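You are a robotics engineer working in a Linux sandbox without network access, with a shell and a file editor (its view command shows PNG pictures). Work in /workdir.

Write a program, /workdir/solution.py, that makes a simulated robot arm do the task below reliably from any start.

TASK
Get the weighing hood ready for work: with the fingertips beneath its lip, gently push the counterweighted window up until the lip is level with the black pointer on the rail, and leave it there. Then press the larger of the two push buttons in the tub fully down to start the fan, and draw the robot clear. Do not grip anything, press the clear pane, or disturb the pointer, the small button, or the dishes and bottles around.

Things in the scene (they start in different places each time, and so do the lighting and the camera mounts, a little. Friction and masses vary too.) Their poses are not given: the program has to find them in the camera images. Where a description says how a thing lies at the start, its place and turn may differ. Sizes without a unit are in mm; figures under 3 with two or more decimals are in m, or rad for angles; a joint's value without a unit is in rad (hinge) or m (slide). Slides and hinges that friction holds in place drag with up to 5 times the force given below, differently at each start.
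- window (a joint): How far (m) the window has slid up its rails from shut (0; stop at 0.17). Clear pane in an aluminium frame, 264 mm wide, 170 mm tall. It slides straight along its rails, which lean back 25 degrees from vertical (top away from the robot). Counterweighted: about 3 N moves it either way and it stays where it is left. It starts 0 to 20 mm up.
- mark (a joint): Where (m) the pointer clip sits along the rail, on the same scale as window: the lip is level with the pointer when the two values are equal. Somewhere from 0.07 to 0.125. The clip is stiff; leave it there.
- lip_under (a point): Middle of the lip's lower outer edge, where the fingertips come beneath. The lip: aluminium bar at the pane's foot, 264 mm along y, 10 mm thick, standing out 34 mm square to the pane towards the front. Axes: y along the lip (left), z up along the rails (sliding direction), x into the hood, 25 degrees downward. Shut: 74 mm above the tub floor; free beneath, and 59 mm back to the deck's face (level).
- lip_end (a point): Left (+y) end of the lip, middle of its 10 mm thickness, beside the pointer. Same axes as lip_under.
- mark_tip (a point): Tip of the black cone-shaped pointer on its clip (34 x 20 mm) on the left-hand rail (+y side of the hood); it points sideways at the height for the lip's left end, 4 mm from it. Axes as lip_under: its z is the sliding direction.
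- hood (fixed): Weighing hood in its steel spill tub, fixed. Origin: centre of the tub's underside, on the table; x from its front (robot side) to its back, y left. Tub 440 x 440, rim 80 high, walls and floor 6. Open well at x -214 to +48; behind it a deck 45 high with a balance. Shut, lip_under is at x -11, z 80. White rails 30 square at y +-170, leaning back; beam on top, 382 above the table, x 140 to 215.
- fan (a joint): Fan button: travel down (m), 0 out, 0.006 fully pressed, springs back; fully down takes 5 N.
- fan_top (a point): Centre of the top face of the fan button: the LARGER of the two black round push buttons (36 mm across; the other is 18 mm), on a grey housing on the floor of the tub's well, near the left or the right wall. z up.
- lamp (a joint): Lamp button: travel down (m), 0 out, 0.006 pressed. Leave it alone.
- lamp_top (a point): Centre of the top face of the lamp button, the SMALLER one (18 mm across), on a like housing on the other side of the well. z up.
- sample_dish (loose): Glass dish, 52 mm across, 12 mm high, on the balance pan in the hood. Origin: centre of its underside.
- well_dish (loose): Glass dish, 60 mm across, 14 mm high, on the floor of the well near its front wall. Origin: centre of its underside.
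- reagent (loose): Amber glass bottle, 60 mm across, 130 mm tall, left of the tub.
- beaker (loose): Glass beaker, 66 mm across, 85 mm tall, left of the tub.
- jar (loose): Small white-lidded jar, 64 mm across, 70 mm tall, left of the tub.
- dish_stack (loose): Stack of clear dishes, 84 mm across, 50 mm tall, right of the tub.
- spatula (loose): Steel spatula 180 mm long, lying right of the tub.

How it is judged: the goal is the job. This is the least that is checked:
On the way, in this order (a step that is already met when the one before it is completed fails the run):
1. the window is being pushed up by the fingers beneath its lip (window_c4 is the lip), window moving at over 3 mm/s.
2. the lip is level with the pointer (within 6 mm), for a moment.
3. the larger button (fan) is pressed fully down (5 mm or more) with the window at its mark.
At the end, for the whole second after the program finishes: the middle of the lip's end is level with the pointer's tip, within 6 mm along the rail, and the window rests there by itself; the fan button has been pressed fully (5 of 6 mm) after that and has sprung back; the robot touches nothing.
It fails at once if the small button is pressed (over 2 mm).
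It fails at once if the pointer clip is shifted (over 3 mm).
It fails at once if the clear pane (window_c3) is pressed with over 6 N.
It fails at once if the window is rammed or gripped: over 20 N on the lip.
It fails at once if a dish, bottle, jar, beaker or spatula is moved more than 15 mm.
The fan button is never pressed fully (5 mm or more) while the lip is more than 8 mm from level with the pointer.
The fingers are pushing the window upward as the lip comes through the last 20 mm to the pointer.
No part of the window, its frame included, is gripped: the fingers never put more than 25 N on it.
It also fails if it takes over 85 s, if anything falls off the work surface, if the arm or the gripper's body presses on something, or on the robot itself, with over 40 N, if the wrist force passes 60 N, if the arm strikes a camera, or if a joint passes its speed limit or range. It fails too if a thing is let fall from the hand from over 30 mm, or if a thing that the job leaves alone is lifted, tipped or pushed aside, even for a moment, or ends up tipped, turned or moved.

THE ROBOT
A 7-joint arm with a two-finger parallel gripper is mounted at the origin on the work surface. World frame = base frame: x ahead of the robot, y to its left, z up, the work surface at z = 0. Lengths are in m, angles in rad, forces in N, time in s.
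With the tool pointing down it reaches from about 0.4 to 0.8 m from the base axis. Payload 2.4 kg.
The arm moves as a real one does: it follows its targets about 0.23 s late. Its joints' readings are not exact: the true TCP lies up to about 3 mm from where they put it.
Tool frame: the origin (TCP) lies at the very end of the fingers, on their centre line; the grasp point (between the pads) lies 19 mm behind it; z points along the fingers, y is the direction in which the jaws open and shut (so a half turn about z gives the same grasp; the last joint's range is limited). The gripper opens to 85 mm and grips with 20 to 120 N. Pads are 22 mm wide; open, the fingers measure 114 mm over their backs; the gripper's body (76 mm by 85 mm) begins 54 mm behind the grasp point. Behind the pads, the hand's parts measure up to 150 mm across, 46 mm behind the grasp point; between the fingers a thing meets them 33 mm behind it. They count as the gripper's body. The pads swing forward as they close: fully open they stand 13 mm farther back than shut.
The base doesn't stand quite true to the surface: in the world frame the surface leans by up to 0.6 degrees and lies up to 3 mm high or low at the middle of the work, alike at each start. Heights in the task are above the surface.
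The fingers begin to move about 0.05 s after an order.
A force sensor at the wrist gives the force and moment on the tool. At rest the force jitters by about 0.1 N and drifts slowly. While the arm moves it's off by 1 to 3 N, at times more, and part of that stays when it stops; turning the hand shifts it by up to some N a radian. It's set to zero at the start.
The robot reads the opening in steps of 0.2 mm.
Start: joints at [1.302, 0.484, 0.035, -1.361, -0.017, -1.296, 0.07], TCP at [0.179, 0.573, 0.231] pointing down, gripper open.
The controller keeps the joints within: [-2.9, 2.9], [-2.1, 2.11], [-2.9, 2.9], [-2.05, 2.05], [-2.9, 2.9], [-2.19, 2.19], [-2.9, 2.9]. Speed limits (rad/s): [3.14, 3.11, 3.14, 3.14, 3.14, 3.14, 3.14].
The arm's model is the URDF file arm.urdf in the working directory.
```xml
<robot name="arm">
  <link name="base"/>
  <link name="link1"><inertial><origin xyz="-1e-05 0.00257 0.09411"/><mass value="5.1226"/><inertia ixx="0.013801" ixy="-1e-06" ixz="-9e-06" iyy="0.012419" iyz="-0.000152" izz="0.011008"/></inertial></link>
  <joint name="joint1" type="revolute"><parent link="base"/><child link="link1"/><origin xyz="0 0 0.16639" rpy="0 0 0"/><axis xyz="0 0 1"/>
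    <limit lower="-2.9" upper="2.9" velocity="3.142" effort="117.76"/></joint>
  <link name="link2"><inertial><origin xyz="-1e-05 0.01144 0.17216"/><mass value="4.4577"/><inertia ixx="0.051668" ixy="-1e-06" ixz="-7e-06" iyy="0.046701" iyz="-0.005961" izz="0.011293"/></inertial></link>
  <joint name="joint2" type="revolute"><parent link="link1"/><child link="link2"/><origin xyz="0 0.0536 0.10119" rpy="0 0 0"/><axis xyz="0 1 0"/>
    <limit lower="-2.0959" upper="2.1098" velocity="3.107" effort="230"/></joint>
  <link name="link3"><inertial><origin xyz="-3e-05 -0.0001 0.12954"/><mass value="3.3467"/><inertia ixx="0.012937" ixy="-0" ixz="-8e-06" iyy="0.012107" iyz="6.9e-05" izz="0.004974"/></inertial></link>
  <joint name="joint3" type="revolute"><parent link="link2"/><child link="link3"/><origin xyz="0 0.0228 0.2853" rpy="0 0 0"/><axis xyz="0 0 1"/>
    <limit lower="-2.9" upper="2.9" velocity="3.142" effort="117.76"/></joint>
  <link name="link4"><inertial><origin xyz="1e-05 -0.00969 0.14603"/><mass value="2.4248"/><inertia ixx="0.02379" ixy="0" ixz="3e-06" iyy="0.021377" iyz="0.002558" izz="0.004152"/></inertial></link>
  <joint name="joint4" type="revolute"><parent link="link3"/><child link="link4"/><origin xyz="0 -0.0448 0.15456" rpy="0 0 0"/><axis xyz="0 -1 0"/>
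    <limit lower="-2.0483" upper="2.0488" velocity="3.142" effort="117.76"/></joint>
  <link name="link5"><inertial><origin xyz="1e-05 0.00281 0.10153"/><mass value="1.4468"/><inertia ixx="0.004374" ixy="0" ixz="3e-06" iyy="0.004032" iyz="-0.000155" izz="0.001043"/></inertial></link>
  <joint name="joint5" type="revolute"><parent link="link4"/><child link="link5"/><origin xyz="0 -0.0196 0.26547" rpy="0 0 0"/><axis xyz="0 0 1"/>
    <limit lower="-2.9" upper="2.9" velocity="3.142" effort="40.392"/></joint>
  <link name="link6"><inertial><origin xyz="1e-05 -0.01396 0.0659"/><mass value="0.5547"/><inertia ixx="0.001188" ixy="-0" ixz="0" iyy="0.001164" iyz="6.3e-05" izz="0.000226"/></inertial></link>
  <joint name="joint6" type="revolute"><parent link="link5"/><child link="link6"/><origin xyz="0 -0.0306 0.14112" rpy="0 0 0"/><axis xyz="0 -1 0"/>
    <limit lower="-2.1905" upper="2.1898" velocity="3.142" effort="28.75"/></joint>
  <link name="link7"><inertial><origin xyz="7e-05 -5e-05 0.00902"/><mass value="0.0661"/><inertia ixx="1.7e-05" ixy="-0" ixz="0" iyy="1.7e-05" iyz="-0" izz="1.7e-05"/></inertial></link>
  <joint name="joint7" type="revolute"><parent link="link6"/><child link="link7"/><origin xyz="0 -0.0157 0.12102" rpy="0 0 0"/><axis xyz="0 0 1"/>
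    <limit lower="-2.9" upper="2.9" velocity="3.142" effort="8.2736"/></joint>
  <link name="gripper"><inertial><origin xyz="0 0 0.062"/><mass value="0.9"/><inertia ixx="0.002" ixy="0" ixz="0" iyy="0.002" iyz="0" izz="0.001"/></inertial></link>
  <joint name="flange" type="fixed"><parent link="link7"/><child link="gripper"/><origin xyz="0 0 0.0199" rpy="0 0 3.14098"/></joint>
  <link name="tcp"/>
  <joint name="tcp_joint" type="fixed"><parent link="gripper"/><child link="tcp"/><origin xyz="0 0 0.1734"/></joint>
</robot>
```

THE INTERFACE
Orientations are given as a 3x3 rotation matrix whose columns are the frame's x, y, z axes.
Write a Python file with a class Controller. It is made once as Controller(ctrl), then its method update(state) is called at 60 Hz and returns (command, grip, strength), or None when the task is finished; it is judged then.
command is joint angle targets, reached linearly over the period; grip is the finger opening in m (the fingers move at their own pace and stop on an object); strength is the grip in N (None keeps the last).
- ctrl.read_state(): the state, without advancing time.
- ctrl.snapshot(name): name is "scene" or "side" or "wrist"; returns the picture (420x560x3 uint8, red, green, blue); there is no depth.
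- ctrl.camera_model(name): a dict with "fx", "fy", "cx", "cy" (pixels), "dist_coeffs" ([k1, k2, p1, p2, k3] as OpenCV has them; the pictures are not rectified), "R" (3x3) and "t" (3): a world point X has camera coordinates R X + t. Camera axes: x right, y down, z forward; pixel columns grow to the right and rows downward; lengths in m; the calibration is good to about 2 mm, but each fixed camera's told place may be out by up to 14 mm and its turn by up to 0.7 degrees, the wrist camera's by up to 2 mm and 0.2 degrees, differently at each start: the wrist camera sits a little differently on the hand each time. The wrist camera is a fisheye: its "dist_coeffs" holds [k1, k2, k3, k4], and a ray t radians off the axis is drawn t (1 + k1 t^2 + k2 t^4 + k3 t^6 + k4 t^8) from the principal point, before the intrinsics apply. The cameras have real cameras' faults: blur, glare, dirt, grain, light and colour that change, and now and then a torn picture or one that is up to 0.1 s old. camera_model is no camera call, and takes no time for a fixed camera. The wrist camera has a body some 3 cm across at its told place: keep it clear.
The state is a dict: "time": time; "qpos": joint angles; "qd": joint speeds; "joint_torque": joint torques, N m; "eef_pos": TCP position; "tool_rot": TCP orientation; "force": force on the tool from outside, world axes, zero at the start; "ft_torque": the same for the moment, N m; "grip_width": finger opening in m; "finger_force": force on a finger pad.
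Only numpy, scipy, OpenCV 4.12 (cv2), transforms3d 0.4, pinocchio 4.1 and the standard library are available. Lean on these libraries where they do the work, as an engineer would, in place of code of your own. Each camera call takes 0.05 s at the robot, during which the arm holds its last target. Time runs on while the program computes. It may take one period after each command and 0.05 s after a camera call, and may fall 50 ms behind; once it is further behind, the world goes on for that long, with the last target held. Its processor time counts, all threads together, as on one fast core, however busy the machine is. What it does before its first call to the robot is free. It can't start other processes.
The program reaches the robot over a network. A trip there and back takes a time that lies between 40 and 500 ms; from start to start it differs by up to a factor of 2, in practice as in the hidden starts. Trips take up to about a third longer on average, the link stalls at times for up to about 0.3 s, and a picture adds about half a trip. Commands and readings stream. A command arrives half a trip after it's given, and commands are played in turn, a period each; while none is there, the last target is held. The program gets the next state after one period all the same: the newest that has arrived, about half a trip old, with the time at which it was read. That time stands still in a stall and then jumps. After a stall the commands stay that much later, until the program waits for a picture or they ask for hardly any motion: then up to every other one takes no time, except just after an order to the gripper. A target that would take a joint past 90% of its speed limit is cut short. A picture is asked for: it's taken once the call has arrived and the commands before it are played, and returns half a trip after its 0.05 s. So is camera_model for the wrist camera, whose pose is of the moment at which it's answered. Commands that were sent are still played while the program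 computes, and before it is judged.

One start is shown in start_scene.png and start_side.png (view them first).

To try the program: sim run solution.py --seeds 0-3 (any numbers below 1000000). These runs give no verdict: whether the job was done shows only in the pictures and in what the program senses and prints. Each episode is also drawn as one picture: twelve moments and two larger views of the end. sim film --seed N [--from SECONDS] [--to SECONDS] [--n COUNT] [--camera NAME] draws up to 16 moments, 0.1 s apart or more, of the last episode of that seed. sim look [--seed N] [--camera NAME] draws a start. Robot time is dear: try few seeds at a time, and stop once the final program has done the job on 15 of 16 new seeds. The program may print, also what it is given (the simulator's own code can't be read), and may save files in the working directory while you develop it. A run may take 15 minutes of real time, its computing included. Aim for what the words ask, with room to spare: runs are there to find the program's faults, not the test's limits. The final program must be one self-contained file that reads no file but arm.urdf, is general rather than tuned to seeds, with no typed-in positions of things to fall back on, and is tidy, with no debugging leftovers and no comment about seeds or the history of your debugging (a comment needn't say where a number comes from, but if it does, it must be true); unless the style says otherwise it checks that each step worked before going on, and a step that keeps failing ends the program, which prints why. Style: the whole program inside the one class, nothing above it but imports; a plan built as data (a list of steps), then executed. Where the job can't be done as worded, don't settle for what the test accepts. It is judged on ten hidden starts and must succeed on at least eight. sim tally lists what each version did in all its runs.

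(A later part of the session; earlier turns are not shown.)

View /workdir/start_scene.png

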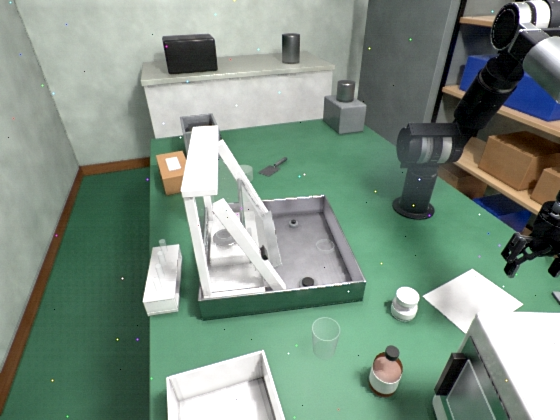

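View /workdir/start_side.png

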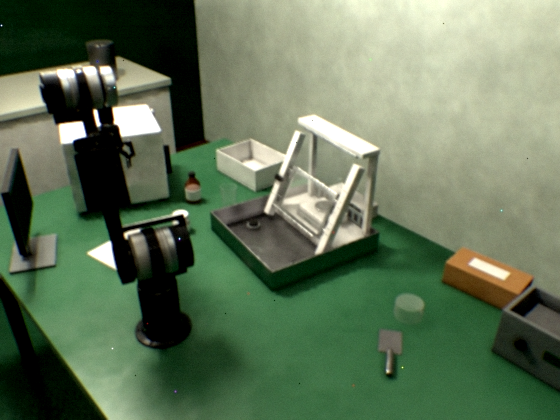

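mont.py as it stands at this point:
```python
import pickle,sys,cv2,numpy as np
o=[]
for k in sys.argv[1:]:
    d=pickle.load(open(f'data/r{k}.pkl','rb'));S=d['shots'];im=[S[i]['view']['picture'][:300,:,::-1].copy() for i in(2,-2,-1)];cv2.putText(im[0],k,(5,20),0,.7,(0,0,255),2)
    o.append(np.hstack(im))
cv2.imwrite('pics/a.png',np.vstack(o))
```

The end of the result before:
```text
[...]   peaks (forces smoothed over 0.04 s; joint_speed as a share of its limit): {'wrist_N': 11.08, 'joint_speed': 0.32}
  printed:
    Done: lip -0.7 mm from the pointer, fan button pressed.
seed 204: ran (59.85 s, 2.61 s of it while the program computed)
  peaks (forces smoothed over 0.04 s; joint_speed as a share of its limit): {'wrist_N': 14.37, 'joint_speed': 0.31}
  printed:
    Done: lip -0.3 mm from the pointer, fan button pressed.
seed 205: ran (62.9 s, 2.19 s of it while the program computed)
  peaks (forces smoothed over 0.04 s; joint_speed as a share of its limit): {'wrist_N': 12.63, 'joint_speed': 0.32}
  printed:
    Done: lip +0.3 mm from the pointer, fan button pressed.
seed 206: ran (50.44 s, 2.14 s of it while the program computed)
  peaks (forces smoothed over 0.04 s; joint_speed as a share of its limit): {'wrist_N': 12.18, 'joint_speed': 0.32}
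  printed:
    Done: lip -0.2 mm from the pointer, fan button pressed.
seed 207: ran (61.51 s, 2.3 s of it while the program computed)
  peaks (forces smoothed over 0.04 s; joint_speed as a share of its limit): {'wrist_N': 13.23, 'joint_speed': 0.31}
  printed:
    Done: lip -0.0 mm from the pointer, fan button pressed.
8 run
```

```bash
cd /workdir && sim run solution.py --seeds 208-215 | grep -v drawn; python3 -c "
import cv2,glob,numpy as np
o=[]
for s in range(200,216):
    I=cv2.imread(glob.glob(f'pics/film_*_{s}.png')[0]);w=cv2.resize(I[675:975,100:500],(480,360),interpolation=cv2.INTER_CUBIC);cv2.putText(w,str(s),(5,350),0,.8,(0,0,255),2);o.append(w)
cv2.imwrite('pics/a.png',np.vstack([np.hstack(o[i:i+4]) for i in range(0,16,4)]))
"; sim film --seed 204 --from 19 --to 57 --n 16 --camera wrist
```

View /workdir/pics/a.png

```text
seed 208: ran (50.67 s, 2.19 s of it while the program computed)
  peaks (forces smoothed over 0.04 s; joint_speed as a share of its limit): {'wrist_N': 11.71, 'joint_speed': 0.32}
  printed:
    Done: lip -1.0 mm from the pointer, fan button pressed.
seed 209: ran (51.17 s, 2.2 s of it while the program computed)
  peaks (forces smoothed over 0.04 s; joint_speed as a share of its limit): {'wrist_N': 12.36, 'joint_speed': 0.32}
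  printed:
    Done: lip -0.7 mm from the pointer, fan button pressed.
seed 210: ran (62.08 s, 2.32 s of it while the program computed)
  peaks (forces smoothed over 0.04 s; joint_speed as a share of its limit): {'wrist_N': 12.94, 'joint_speed': 0.31}
  printed:
    Done: lip -0.3 mm from the pointer, fan button pressed.
seed 211: ran (51.39 s, 2.16 s of it while the program computed)
  peaks (forces smoothed over 0.04 s; joint_speed as a share of its limit): {'wrist_N': 12.51, 'joint_speed': 0.31}
  printed:
    Done: lip -0.5 mm from the pointer, fan button pressed.
seed 212: ran (49.63 s, 2.08 s of it while the program computed)
  peaks (forces smoothed over 0.04 s; joint_speed as a share of its limit): {'wrist_N': 10.98, 'joint_speed': 0.32}
  printed:
    Done: lip -0.7 mm from the pointer, fan button pressed.
seed 213: ran (50.78 s, 2.09 s of it while the program computed)
  peaks (forces smoothed over 0.04 s; joint_speed as a share of its limit): {'wrist_N': 12.08, 'joint_speed': 0.32}
  printed:
    Done: lip -0.2 mm from the pointer, fan button pressed.
seed 214: ran (52.82 s, 1.95 s of it while the program computed)
  peaks (forces smoothed over 0.04 s; joint_speed as a share of its limit): {'wrist_N': 12.98, 'joint_speed': 0.32}
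  printed:
    Done: lip -1.0 mm from the pointer, fan button pressed.
seed 215: ran (49.23 s, 2.18 s of it while the program computed)
  peaks (forces smoothed over 0.04 s; joint_speed as a share of its limit): {'wrist_N': 11.47, 'joint_speed': 0.32}
  printed:
    Done: lip -0.5 mm from the pointer, fan button pressed.
8 run
picture: /workdir/pics/part_1_204.png
```

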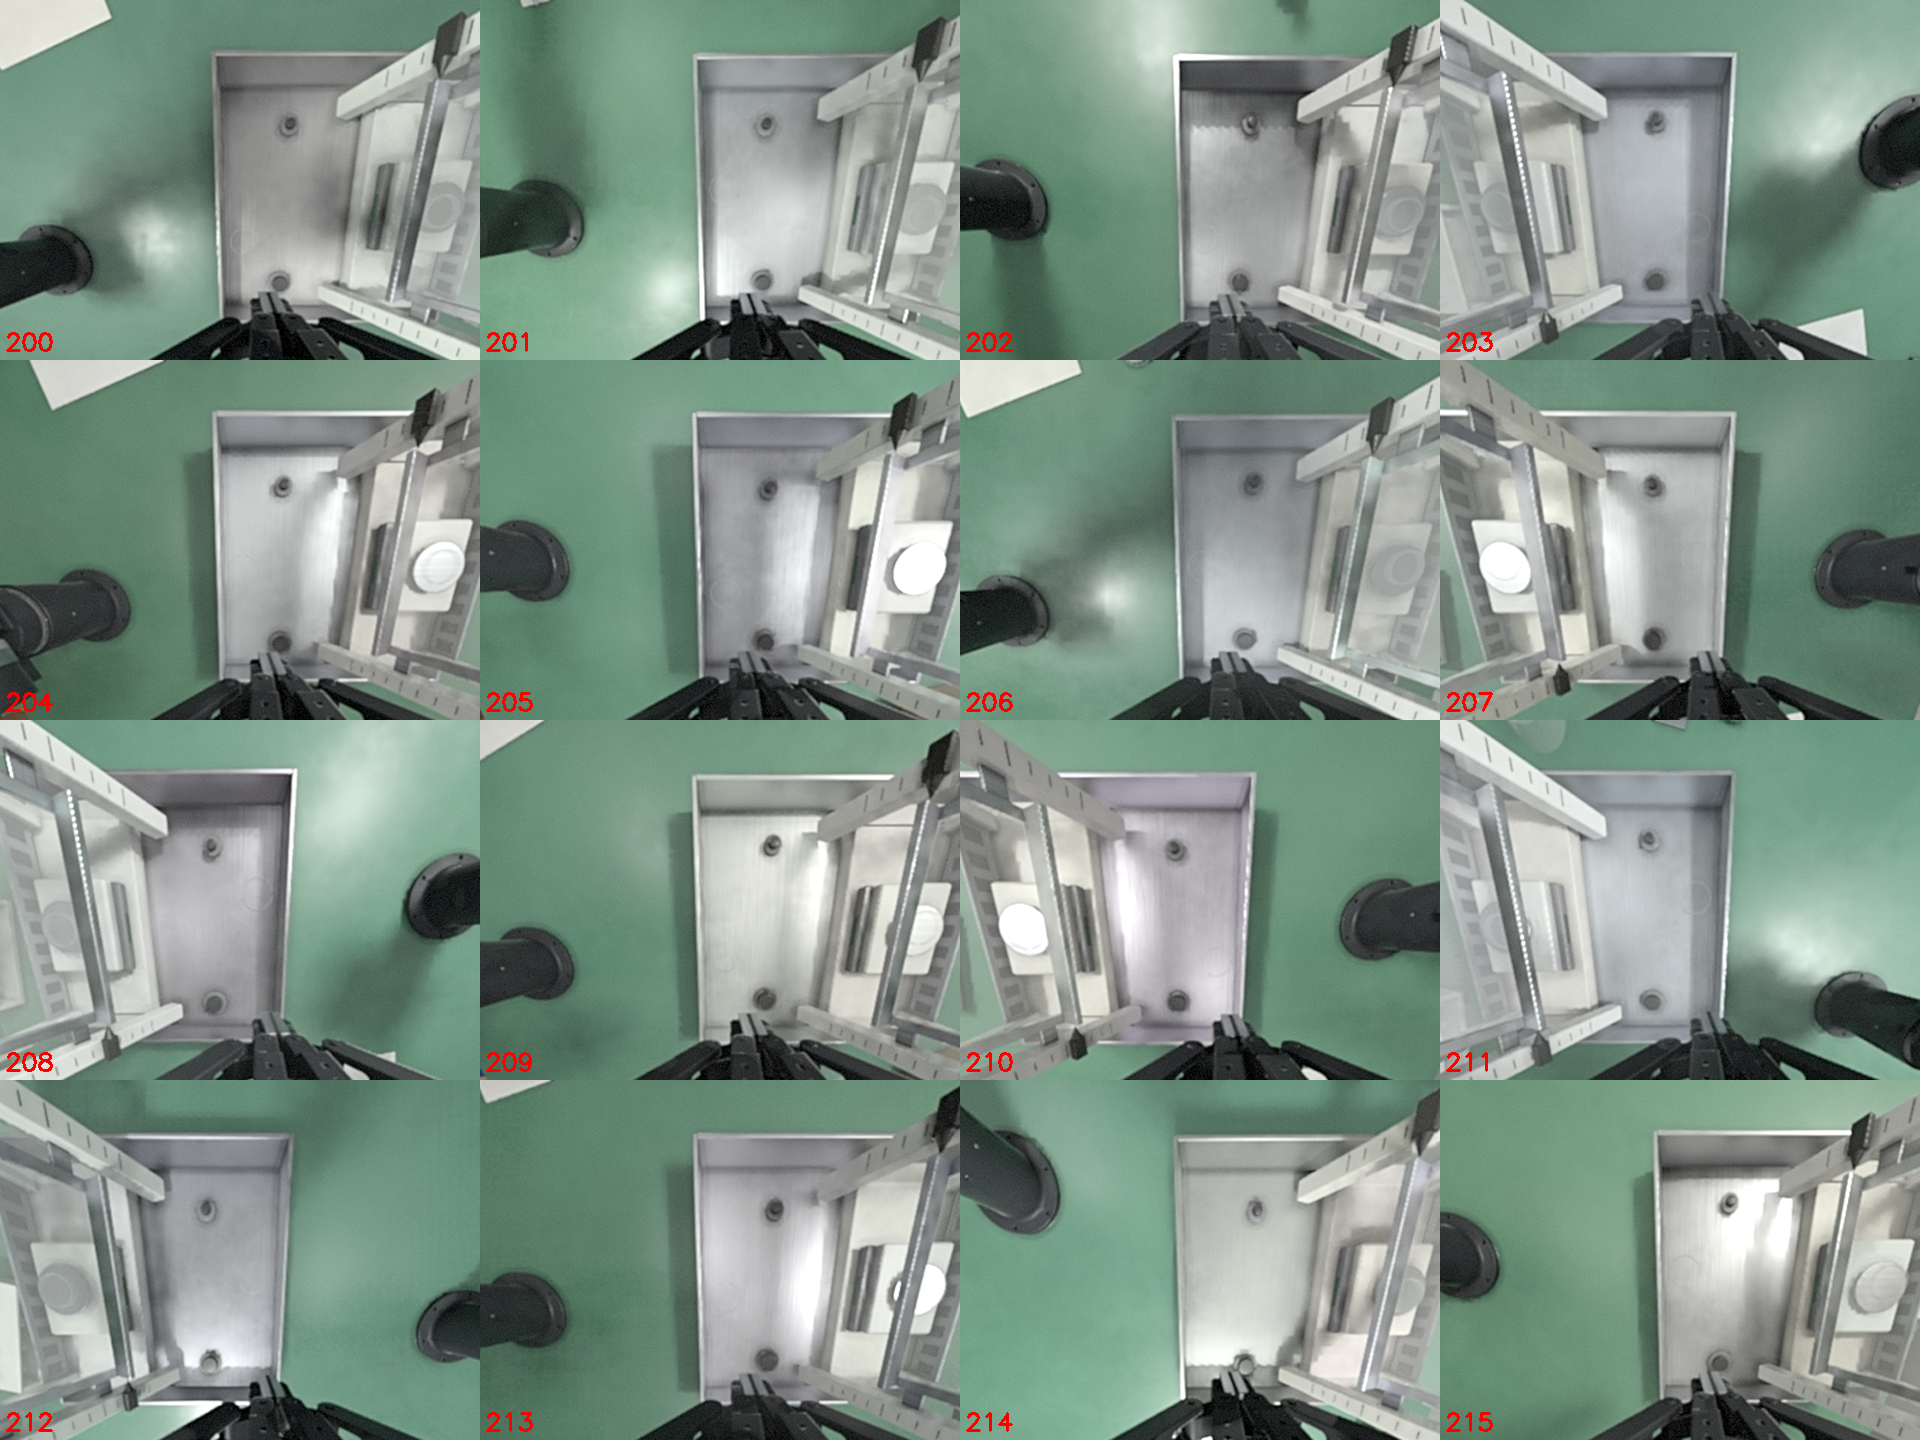

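View /workdir/pics/part_1_204.png

```bash
cd /workdir && sim tally; sed -n '335,$p' solution.py; grep -n -i "print\|seed\|open(" solution.py
```

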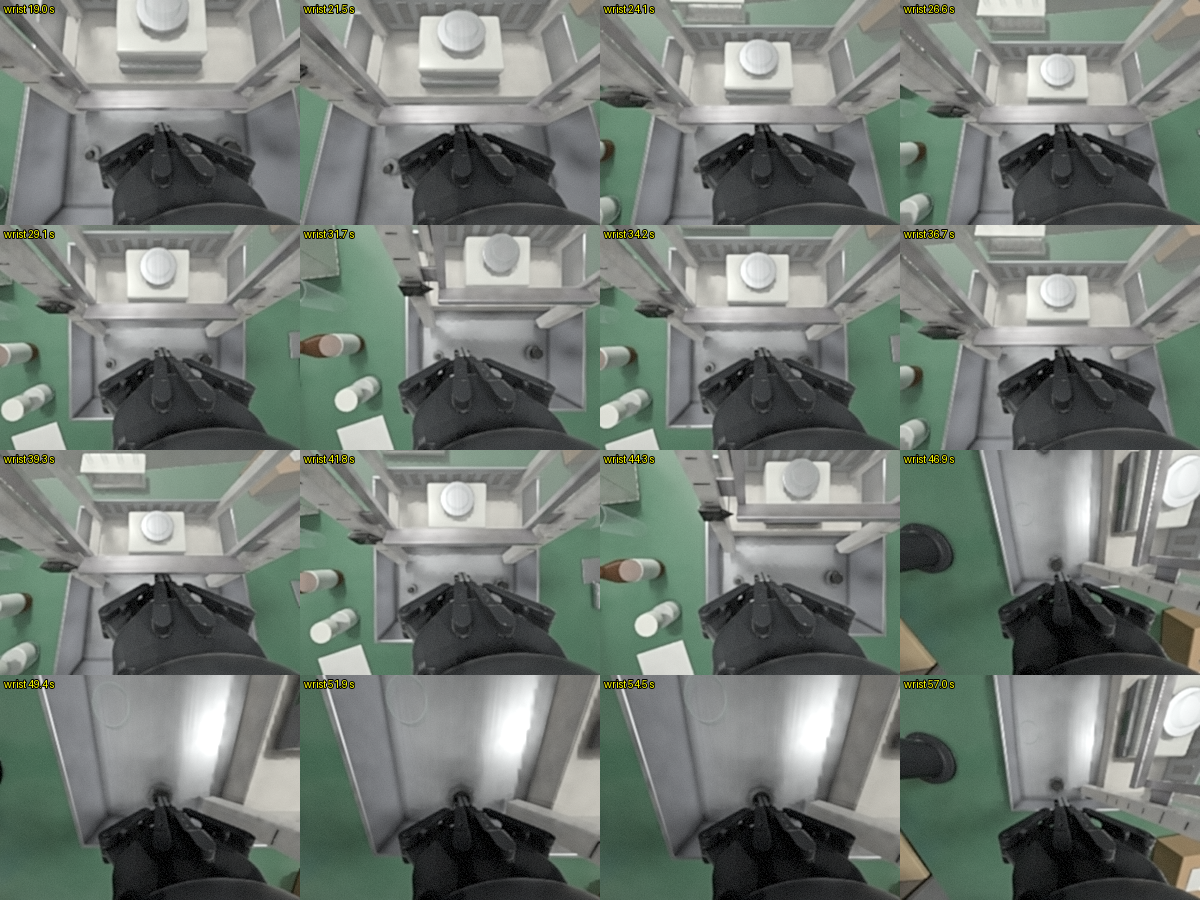

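```text
version 1, probe0.py: 1 runs, on seeds 0; peak wrist force 0 N, highest fall 0 mm, largest shift of a thing to be left alone 0 mm
version 2, probe1.py: 2 runs, on seeds 0-1; peak wrist force 2 N, highest fall 0 mm, largest shift of a thing to be left alone 0 mm
version 3, dev.py: 2 runs, on seeds 0-1; peak wrist force 13 N, highest fall 0 mm, largest shift of a thing to be left alone 0 mm
version 4, dev.py: 4 runs, on seeds 2-5; peak wrist force 12 N, highest fall 0 mm, largest shift of a thing to be left alone 0 mm
version 5, dev2.py: 1 runs, on seeds 6; peak wrist force 12 N, highest fall 0 mm, largest shift of a thing to be left alone 0 mm
version 6, solution.py: 16 runs, on seeds 100-115; peak wrist force 14 N, highest fall 0 mm, largest shift of a thing to be left alone 0 mm
version 7, dev.py: 3 runs, on seeds 108,114-115; peak wrist force 13 N, highest fall 0 mm, largest shift of a thing to be left alone 0 mm
version 8, solution.py as it stands: 16 runs, on seeds 200-215; peak wrist force 14 N, highest fall 0 mm, largest shift of a thing to be left alone 0 mm
    def push_to(self, height):
        yield from self.move(self.push_pose(height), self.push_posture, speed=0.015, limit=19)
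        self.height = height

    def feel_down(self, pose, speed, unloaded, threshold):
        """Descends towards `pose` until pushed back with `threshold`: the TCP's z then, or None."""
        for target in self.schedule(self.line(pose, self.target), speed):
            yield target
            while self.stale_ticks > 3:  # the link has stalled: go no deeper unfelt
                yield target
            if self.state["force"][2] - unloaded[2] > threshold:
                level = self.state["eef_pos"][2]
                yield from self.settle()
                return level
        return None

    # ---------------------------------------------------------------- pictures

    def look(self, name="wrist", count=3):
        """A camera's model, with the median of a few pictures and a mask of what the hand hides."""
        frames = [self.ctrl.snapshot(name) for _ in range(count)]
        view = dict(self.ctrl.camera_model(name))
        view["picture"] = np.median(frames, axis=0).astype(np.float32)
        view["hidden"] = np.ones(frames[0].shape[:2], np.uint8)
        view["hidden"][4:-4, 4:-4] = 0
        if name == "wrist":
            hand = self.project(view, self.place(self.forward(self.target), self.HAND_OUTLINE))
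            cv2.fillPoly(view["hidden"], [hand.astype(np.int32)], 1)
        return view

    @staticmethod
    def place(frame, points):
        return points @ frame.rotation.T + frame.translation

    @staticmethod
    def project(view, points):
        local = (points.reshape(-1, 3) @ view["R"].T + view["t"])[:, None]
        matrix = np.array([[view["fx"], 0, view["cx"]], [0, view["fy"], view["cy"]], [0, 0, 1]])
        lens = np.asarray(view["dist_coeffs"], float)
        model = cv2.fisheye if len(lens) == 4 else cv2
        pixels = model.projectPoints(local, np.zeros(3), np.zeros(3), matrix, lens)[0][:, 0]
        pixels[local[:, 0, 2] < 0.005] = -100
        return np.clip(pixels, -1e4, 1e4).reshape(points.shape[:-1] + (2,))

    @staticmethod
    def sample(view, pixels, channel):
        """One colour channel at the pixels; NaN off the picture and behind the hand."""
        where = [pixels[..., 1], pixels[..., 0]]
        values = map_coordinates(view["picture"][..., channel], where, order=1)
        return np.where(map_coordinates(view["hidden"], where, order=0, cval=1), np.nan, values)

    def plan_view(self, view, frame, centre, half_size, step):
        """The picture as it lies on a level plane of `frame`; rows run along x, columns along y."""
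        x, y = (np.arange(-round(half / step), round(half / step) + 1) * step for half in half_size)
        grid = np.stack(np.meshgrid(x, y, [0.0], indexing="ij"), axis=-1)[:, :, 0] + centre
        pixels = self.project(view, self.place(frame, grid))
        return np.stack([self.sample(view, pixels, channel) for channel in range(3)], axis=-1)

    @staticmethod
    def along_edges(edges, count):
        """Evenly spaced points, and their directions, on edges given as (start, end)."""
        start, end = np.array(edges, float).transpose(1, 0, 2)[:, :, None]
        points = start + (end - start) * np.linspace(0, 1, count)[:, None]
        directions = (end - start) / np.linalg.norm(end - start, axis=-1, keepdims=True)
        return points, np.broadcast_to(directions, points.shape)

    def edge_contrast(self, view, frame, points, directions, offsets, channel):
        """Rise in brightness towards the left of edges, at each of some pixel offsets to the left.

        Also returns the points' pixels and the leftward unit vectors in the picture.
        """
        pixels = self.project(view, self.place(frame, points))
        along = self.project(view, self.place(frame, points + 0.001 * directions)) - pixels
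        along /= np.linalg.norm(along, axis=-1, keepdims=True) + 1e-9
        left = along[..., ::-1] * (1, -1)
        centres = pixels[..., None, :] + offsets[:, None] * left[..., None, :]
        taps = [(side, 0.8 * side * left + shift * along) for side in (1, -1) for shift in (-1.5, 0, 1.5)]
        rise = sum(side * self.sample(view, centres + tap[..., None, :], channel) for side, tap in taps) / 3
        return rise, pixels, left

    # ---------------------------------------------------------------- finding the hood

    def match_outline(self, views):
        """The level pose that best lays rim and beam on straight edges, and how it stands out."""
        step, span = 0.004, 0.25
        area = pin.SE3(np.eye(3), np.array([0.6, 0, 0]))  # the middle of the arm's reach
        reach = round(self.TUB_HALF / step) + 2
        middle = reach + round(span / step)
        size = (2 * middle + 1,) * 2
        planes = [(np.log(self.plan_view(view, area, (0, 0, level), [middle * step] * 2, step) + 20), box)
                  for view in views for level, *box in self.OUTLINES]
        scores, poses = [], []
        for degrees in np.arange(-36, 36.1, 1.5):
            spin = cv2.getRotationMatrix2D((middle, middle), -degrees, 1)
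            score = 0
            for plane, box in planes:
                turned = cv2.warpAffine(plane, spin, size, borderValue=(np.nan,) * 3)
                across = np.nan_to_num(np.linalg.norm(cv2.Sobel(turned, -1, 0, 1), axis=2)
                                       - np.linalg.norm(cv2.Sobel(turned, -1, 1, 0), axis=2))
                front, back, side = (round(value / step) for value in box)
                ends, sides = np.zeros((2, 2 * reach + 1, 2 * reach + 1), np.float32)
                ends[[reach + front, reach + back], reach - side:reach + side] = 1
                sides[reach + front:reach + back, [reach - side, reach + side]] = 1
                for edges, template in ((across, ends), (-across, sides)):
                    edges = cv2.GaussianBlur(np.clip(edges, 0, 1), (0, 0), 1.0)
                    score = score + cv2.matchTemplate(edges, template, cv2.TM_CCORR)
            cell = np.array(np.unravel_index(score.argmax(), score.shape))
            turn = pin.rpy.rpyToMatrix(0, 0, np.radians(degrees))
            scores.append(score.max())
            poses.append(area * pin.SE3(turn, turn @ np.r_[(cell + reach - middle) * step, 0]))
        return poses[np.argmax(scores)], max(scores) / np.median(scores)

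    def hood_edges(self):
        """Points and directions on the rim's and the rails' edges, bright side on the left."""
        half, rim = self.TUB_HALF, self.RIM_HEIGHT
        corners = [(0, half, rim), (-half, half, rim), (-half, -half, rim), (0, -half, rim)]
        long_edges, feet = list(zip(corners, corners[1:])), []
        for left, right in ((self.RAIL_OUTER, self.RAIL_INNER), (-self.RAIL_INNER, -self.RAIL_OUTER)):
            face = [(left, 0.25), (left, self.RAIL_FOOT), (right, self.RAIL_FOOT), (right, 0.25)]
            corners = self.place(self.SLIDE, np.array([(self.RAIL_FACE, y, z) for y, z in face]))
            long_edges += [corners[:2], corners[2:]]
            feet.append(corners[1:3])
        parts = zip(self.along_edges(long_edges, 40), self.along_edges(feet, 8))
        return [np.vstack([part[:, 1:-1].reshape(-1, 3) for part in pair]) for pair in parts]

    def fit_hood(self, views, start, search_pixels):
        """Pulls a pose onto the pictures' edges in ever narrower searches.

        Returns the pose and the share of the edge points in view that agree with it.
        """
        points, directions = self.hood_edges()
        leeway = np.array([0.01, 0.01, 0.002, 0.003, 0.003, 0.02])
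        change = np.zeros(6)
        for reach in search_pixels:
            offsets = np.arange(-reach, reach + 0.1, 0.25)
            matches, visible = [], 0
            for view in views:
                rise, pixels, left = self.edge_contrast(
                    view, start * pin.exp6(change), points, directions, offsets, channel=0)
                seen = np.isfinite(rise).all(axis=1)
                rise = np.nan_to_num(rise)
                peak = rise.argmax(axis=1)
                good = seen & (rise.max(axis=1) > 8) & (peak > 0) & (peak < len(offsets) - 1)
                visible += seen.sum()
                if good.any():
                    found = pixels + offsets[peak, None] * left
                    matches.append((view, points[good], found[good], left[good]))

            def residual(x):
                hood = start * pin.exp6(x)
                return np.concatenate([x / leeway] + [
                    ((self.project(view, self.place(hood, model)) - found) * left).sum(axis=1)
                    for view, model, found, left in matches])

            fit = least_squares(residual, change, loss="soft_l1", f_scale=reach / 5, x_scale=leeway)
            change = fit.x
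        return start * pin.exp6(change), (np.abs(fit.fun[6:]) < 1).sum() / max(visible, 1)

    # ---------------------------------------------------------------- finding pointer, lip and buttons

    def scan_rails(self, view, edges, centre, span):
        """Heights about `centre`, and at each the clarity of slide-frame edges moved up that far.

        Clarity is the signed logarithm of an edge's mean contrast: glare leaves edges faint,
        and several faint ones should outvote a strong stray one.
        """
        heights = centre + np.arange(-span, span, 0.00025)
        points, directions = self.along_edges(edges, 12)
        points = points + heights[:, None, None, None] * np.array([0, 0, 1.0])
        rise = self.edge_contrast(view, self.hood * self.SLIDE, points, directions, np.zeros(1), channel=1)[0]
        rise = np.nan_to_num(rise[..., 0]).mean(axis=-1)
        return heights, np.sign(rise) * np.log1p(np.abs(rise) / 2)

    def best_height(self, heights, score, least, thing):
        """The height at which a score peaks, provided that the peak is high and has no rival."""
        score = gaussian_filter1d(score, 3)
        peak = score.argmax()
        far = np.abs(heights - heights[peak]) > 0.004
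        self.require(score[peak] > max(least, 1.25 * score[far].max()) and 0 < peak < len(score) - 1,
                     f"the {thing} does not show clearly")
        return heights[peak]

    def find_pointer(self, view, centre, span):
        """The pointer's height, from the dark outline of its cone and its clip.

        The outline is also tried a little to either side, as the arm's readings are not exact.
        """
        apex, outward = self.CONE_APEX, np.array([0, 1.0, 0])
        sight = (self.hood * self.SLIDE).actInv(-view["R"].T @ view["t"]) - apex - (0, 0, centre)
        facing = np.arctan2(sight[2], sight[0])
        spread = np.arccos(np.clip(self.CONE_TAPER * sight[1] / np.hypot(sight[0], sight[2]), -1, 1))
        upper, lower = (outward + self.CONE_TAPER * np.array([np.cos(angle), 0, np.sin(angle)])
                        for angle in (facing - spread, facing + spread))
        inner, outer = apex + 0.027 * outward, apex + 0.045 * outward
        edges = np.array([(apex + 0.014 * upper, apex + 0.003 * upper),
                          (apex + 0.003 * lower, apex + 0.014 * lower),
                          (outer + self.CLIP_HALF, inner + self.CLIP_HALF),
                          (inner - self.CLIP_HALF, outer - self.CLIP_HALF)])
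        shifted = np.vstack([edges + shift * outward for shift in np.linspace(-0.008, 0.008, 11)])
        heights, clarity = self.scan_rails(view, shifted, centre, span)
        score = clarity.reshape(len(heights), -1, len(edges)).mean(axis=2).max(axis=1)
        return self.best_height(heights, score, 1.5, "pointer")

    def find_lip(self, view, centre, span, least):
        """The lip's height, from the lines that cross the window's lower left part."""
        edges, weights = [], []
        for depth, up, left, right, weight in self.WINDOW_LINES:
            cuts = np.linspace(left, right, 4)
            edges += [((depth, start, up), (depth, end, up)) for start, end in zip(cuts, cuts[1:])]
            weights += [weight / 3] * 3
        highlights_stretched = dict(view, picture=-100 * np.log(262 - view["picture"]))
        heights, clarity = self.scan_rails(highlights_stretched, edges, centre, span)
        agreement = clarity * weights
        score = np.maximum(agreement, agreement / 3).sum(axis=1)  # the background may reverse a line
        return self.best_height(heights, score, least, "lip")

    def measure_gap(self):
        """How far the lip is below the pointer. Both are read in one picture, so pose errors cancel.

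        Resting on the fingers, the lip can hardly be elsewhere than expected, but the view of it
        is poorer than from aside, so only a plain reading is taken.
        """
        view = self.look()
        span, least = (0.006, 5.0) if self.beneath else (0.012, 3.5)
        return self.find_pointer(view, self.mark, 0.012) - self.find_lip(view, self.height, span, least)

    @staticmethod
    def match_disc(plane, radius):
        """Centre cell and correlation of the best dark disc of a radius (in cells) on a lighter collar."""
        reach = round(radius) + 10
        distance = np.hypot(*np.mgrid[-reach:reach + 1, -reach:reach + 1]).astype(np.float32)
        chequer = 3 * (-1) ** np.indices(plane.shape).sum(axis=0)  # keeps blank areas from correlating
        score = cv2.matchTemplate((plane + chequer).astype(np.float32), np.clip((distance - radius) / 2, -1, 1),
                                  cv2.TM_CCOEFF_NORMED, mask=(distance <= reach).astype(np.uint8))
        return np.array(np.unravel_index(score.argmax(), score.shape)) + reach, score.max()

    def find_button(self, view, side):
        """The top (hood frame) of the button beside one wall, and the evidence that it is the small one.

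        A fan-sized disc finds either, since the small button's housing is that size. The small
        one also matches a small disc, and is darker in the middle than towards that disc's rim.
        """
        step = 0.0005
        centre = np.array([-0.10, side * 0.15, self.BUTTON_HEIGHT])
        plane = self.plan_view(view, self.hood, centre, (0.085, 0.053), step).mean(axis=2)
        plane = np.nan_to_num(plane - np.nanmedian(plane))
        cell, large_match = self.match_disc(plane, self.FAN_RADIUS / step)
        self.require(large_match > 0.45, "a button does not show clearly")
        _, small_match = self.match_disc(plane, self.LAMP_RADIUS / step)
        distance = np.linalg.norm(np.indices(plane.shape) - cell[:, None, None], axis=0) * step
        bounds = np.array([0, self.LAMP_RADIUS, self.FAN_RADIUS, self.FAN_RADIUS + 0.008])
        core, ring, collar = (np.median(plane[(distance > inner + 0.002) & (distance < outer - 0.002)])
                              for inner, outer in zip(bounds, bounds[1:]))
        top = centre + np.r_[(cell - np.array(plane.shape) // 2) * step, 0]
        return top, small_match + (ring - core) / (abs(collar - core) + 10)

    def find_fan(self, right_view, left_view):
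        """The top of the larger button, in the hood frame."""
        buttons = [self.find_button(right_view, -1), self.find_button(left_view, 1)]
        (fan, least), (_, most) = sorted(buttons, key=lambda button: button[1])
        self.require(most - least > 0.2, "the buttons cannot be told apart")
        return fan
107:                print(f"Could not {name} (try {failures[name]} of {self.TRIES}): {fault}")
109:                    print("Giving up.")
112:        print(f"Done: lip {-1000 * self.gap:+.1f} mm from the pointer, fan button pressed.")
```

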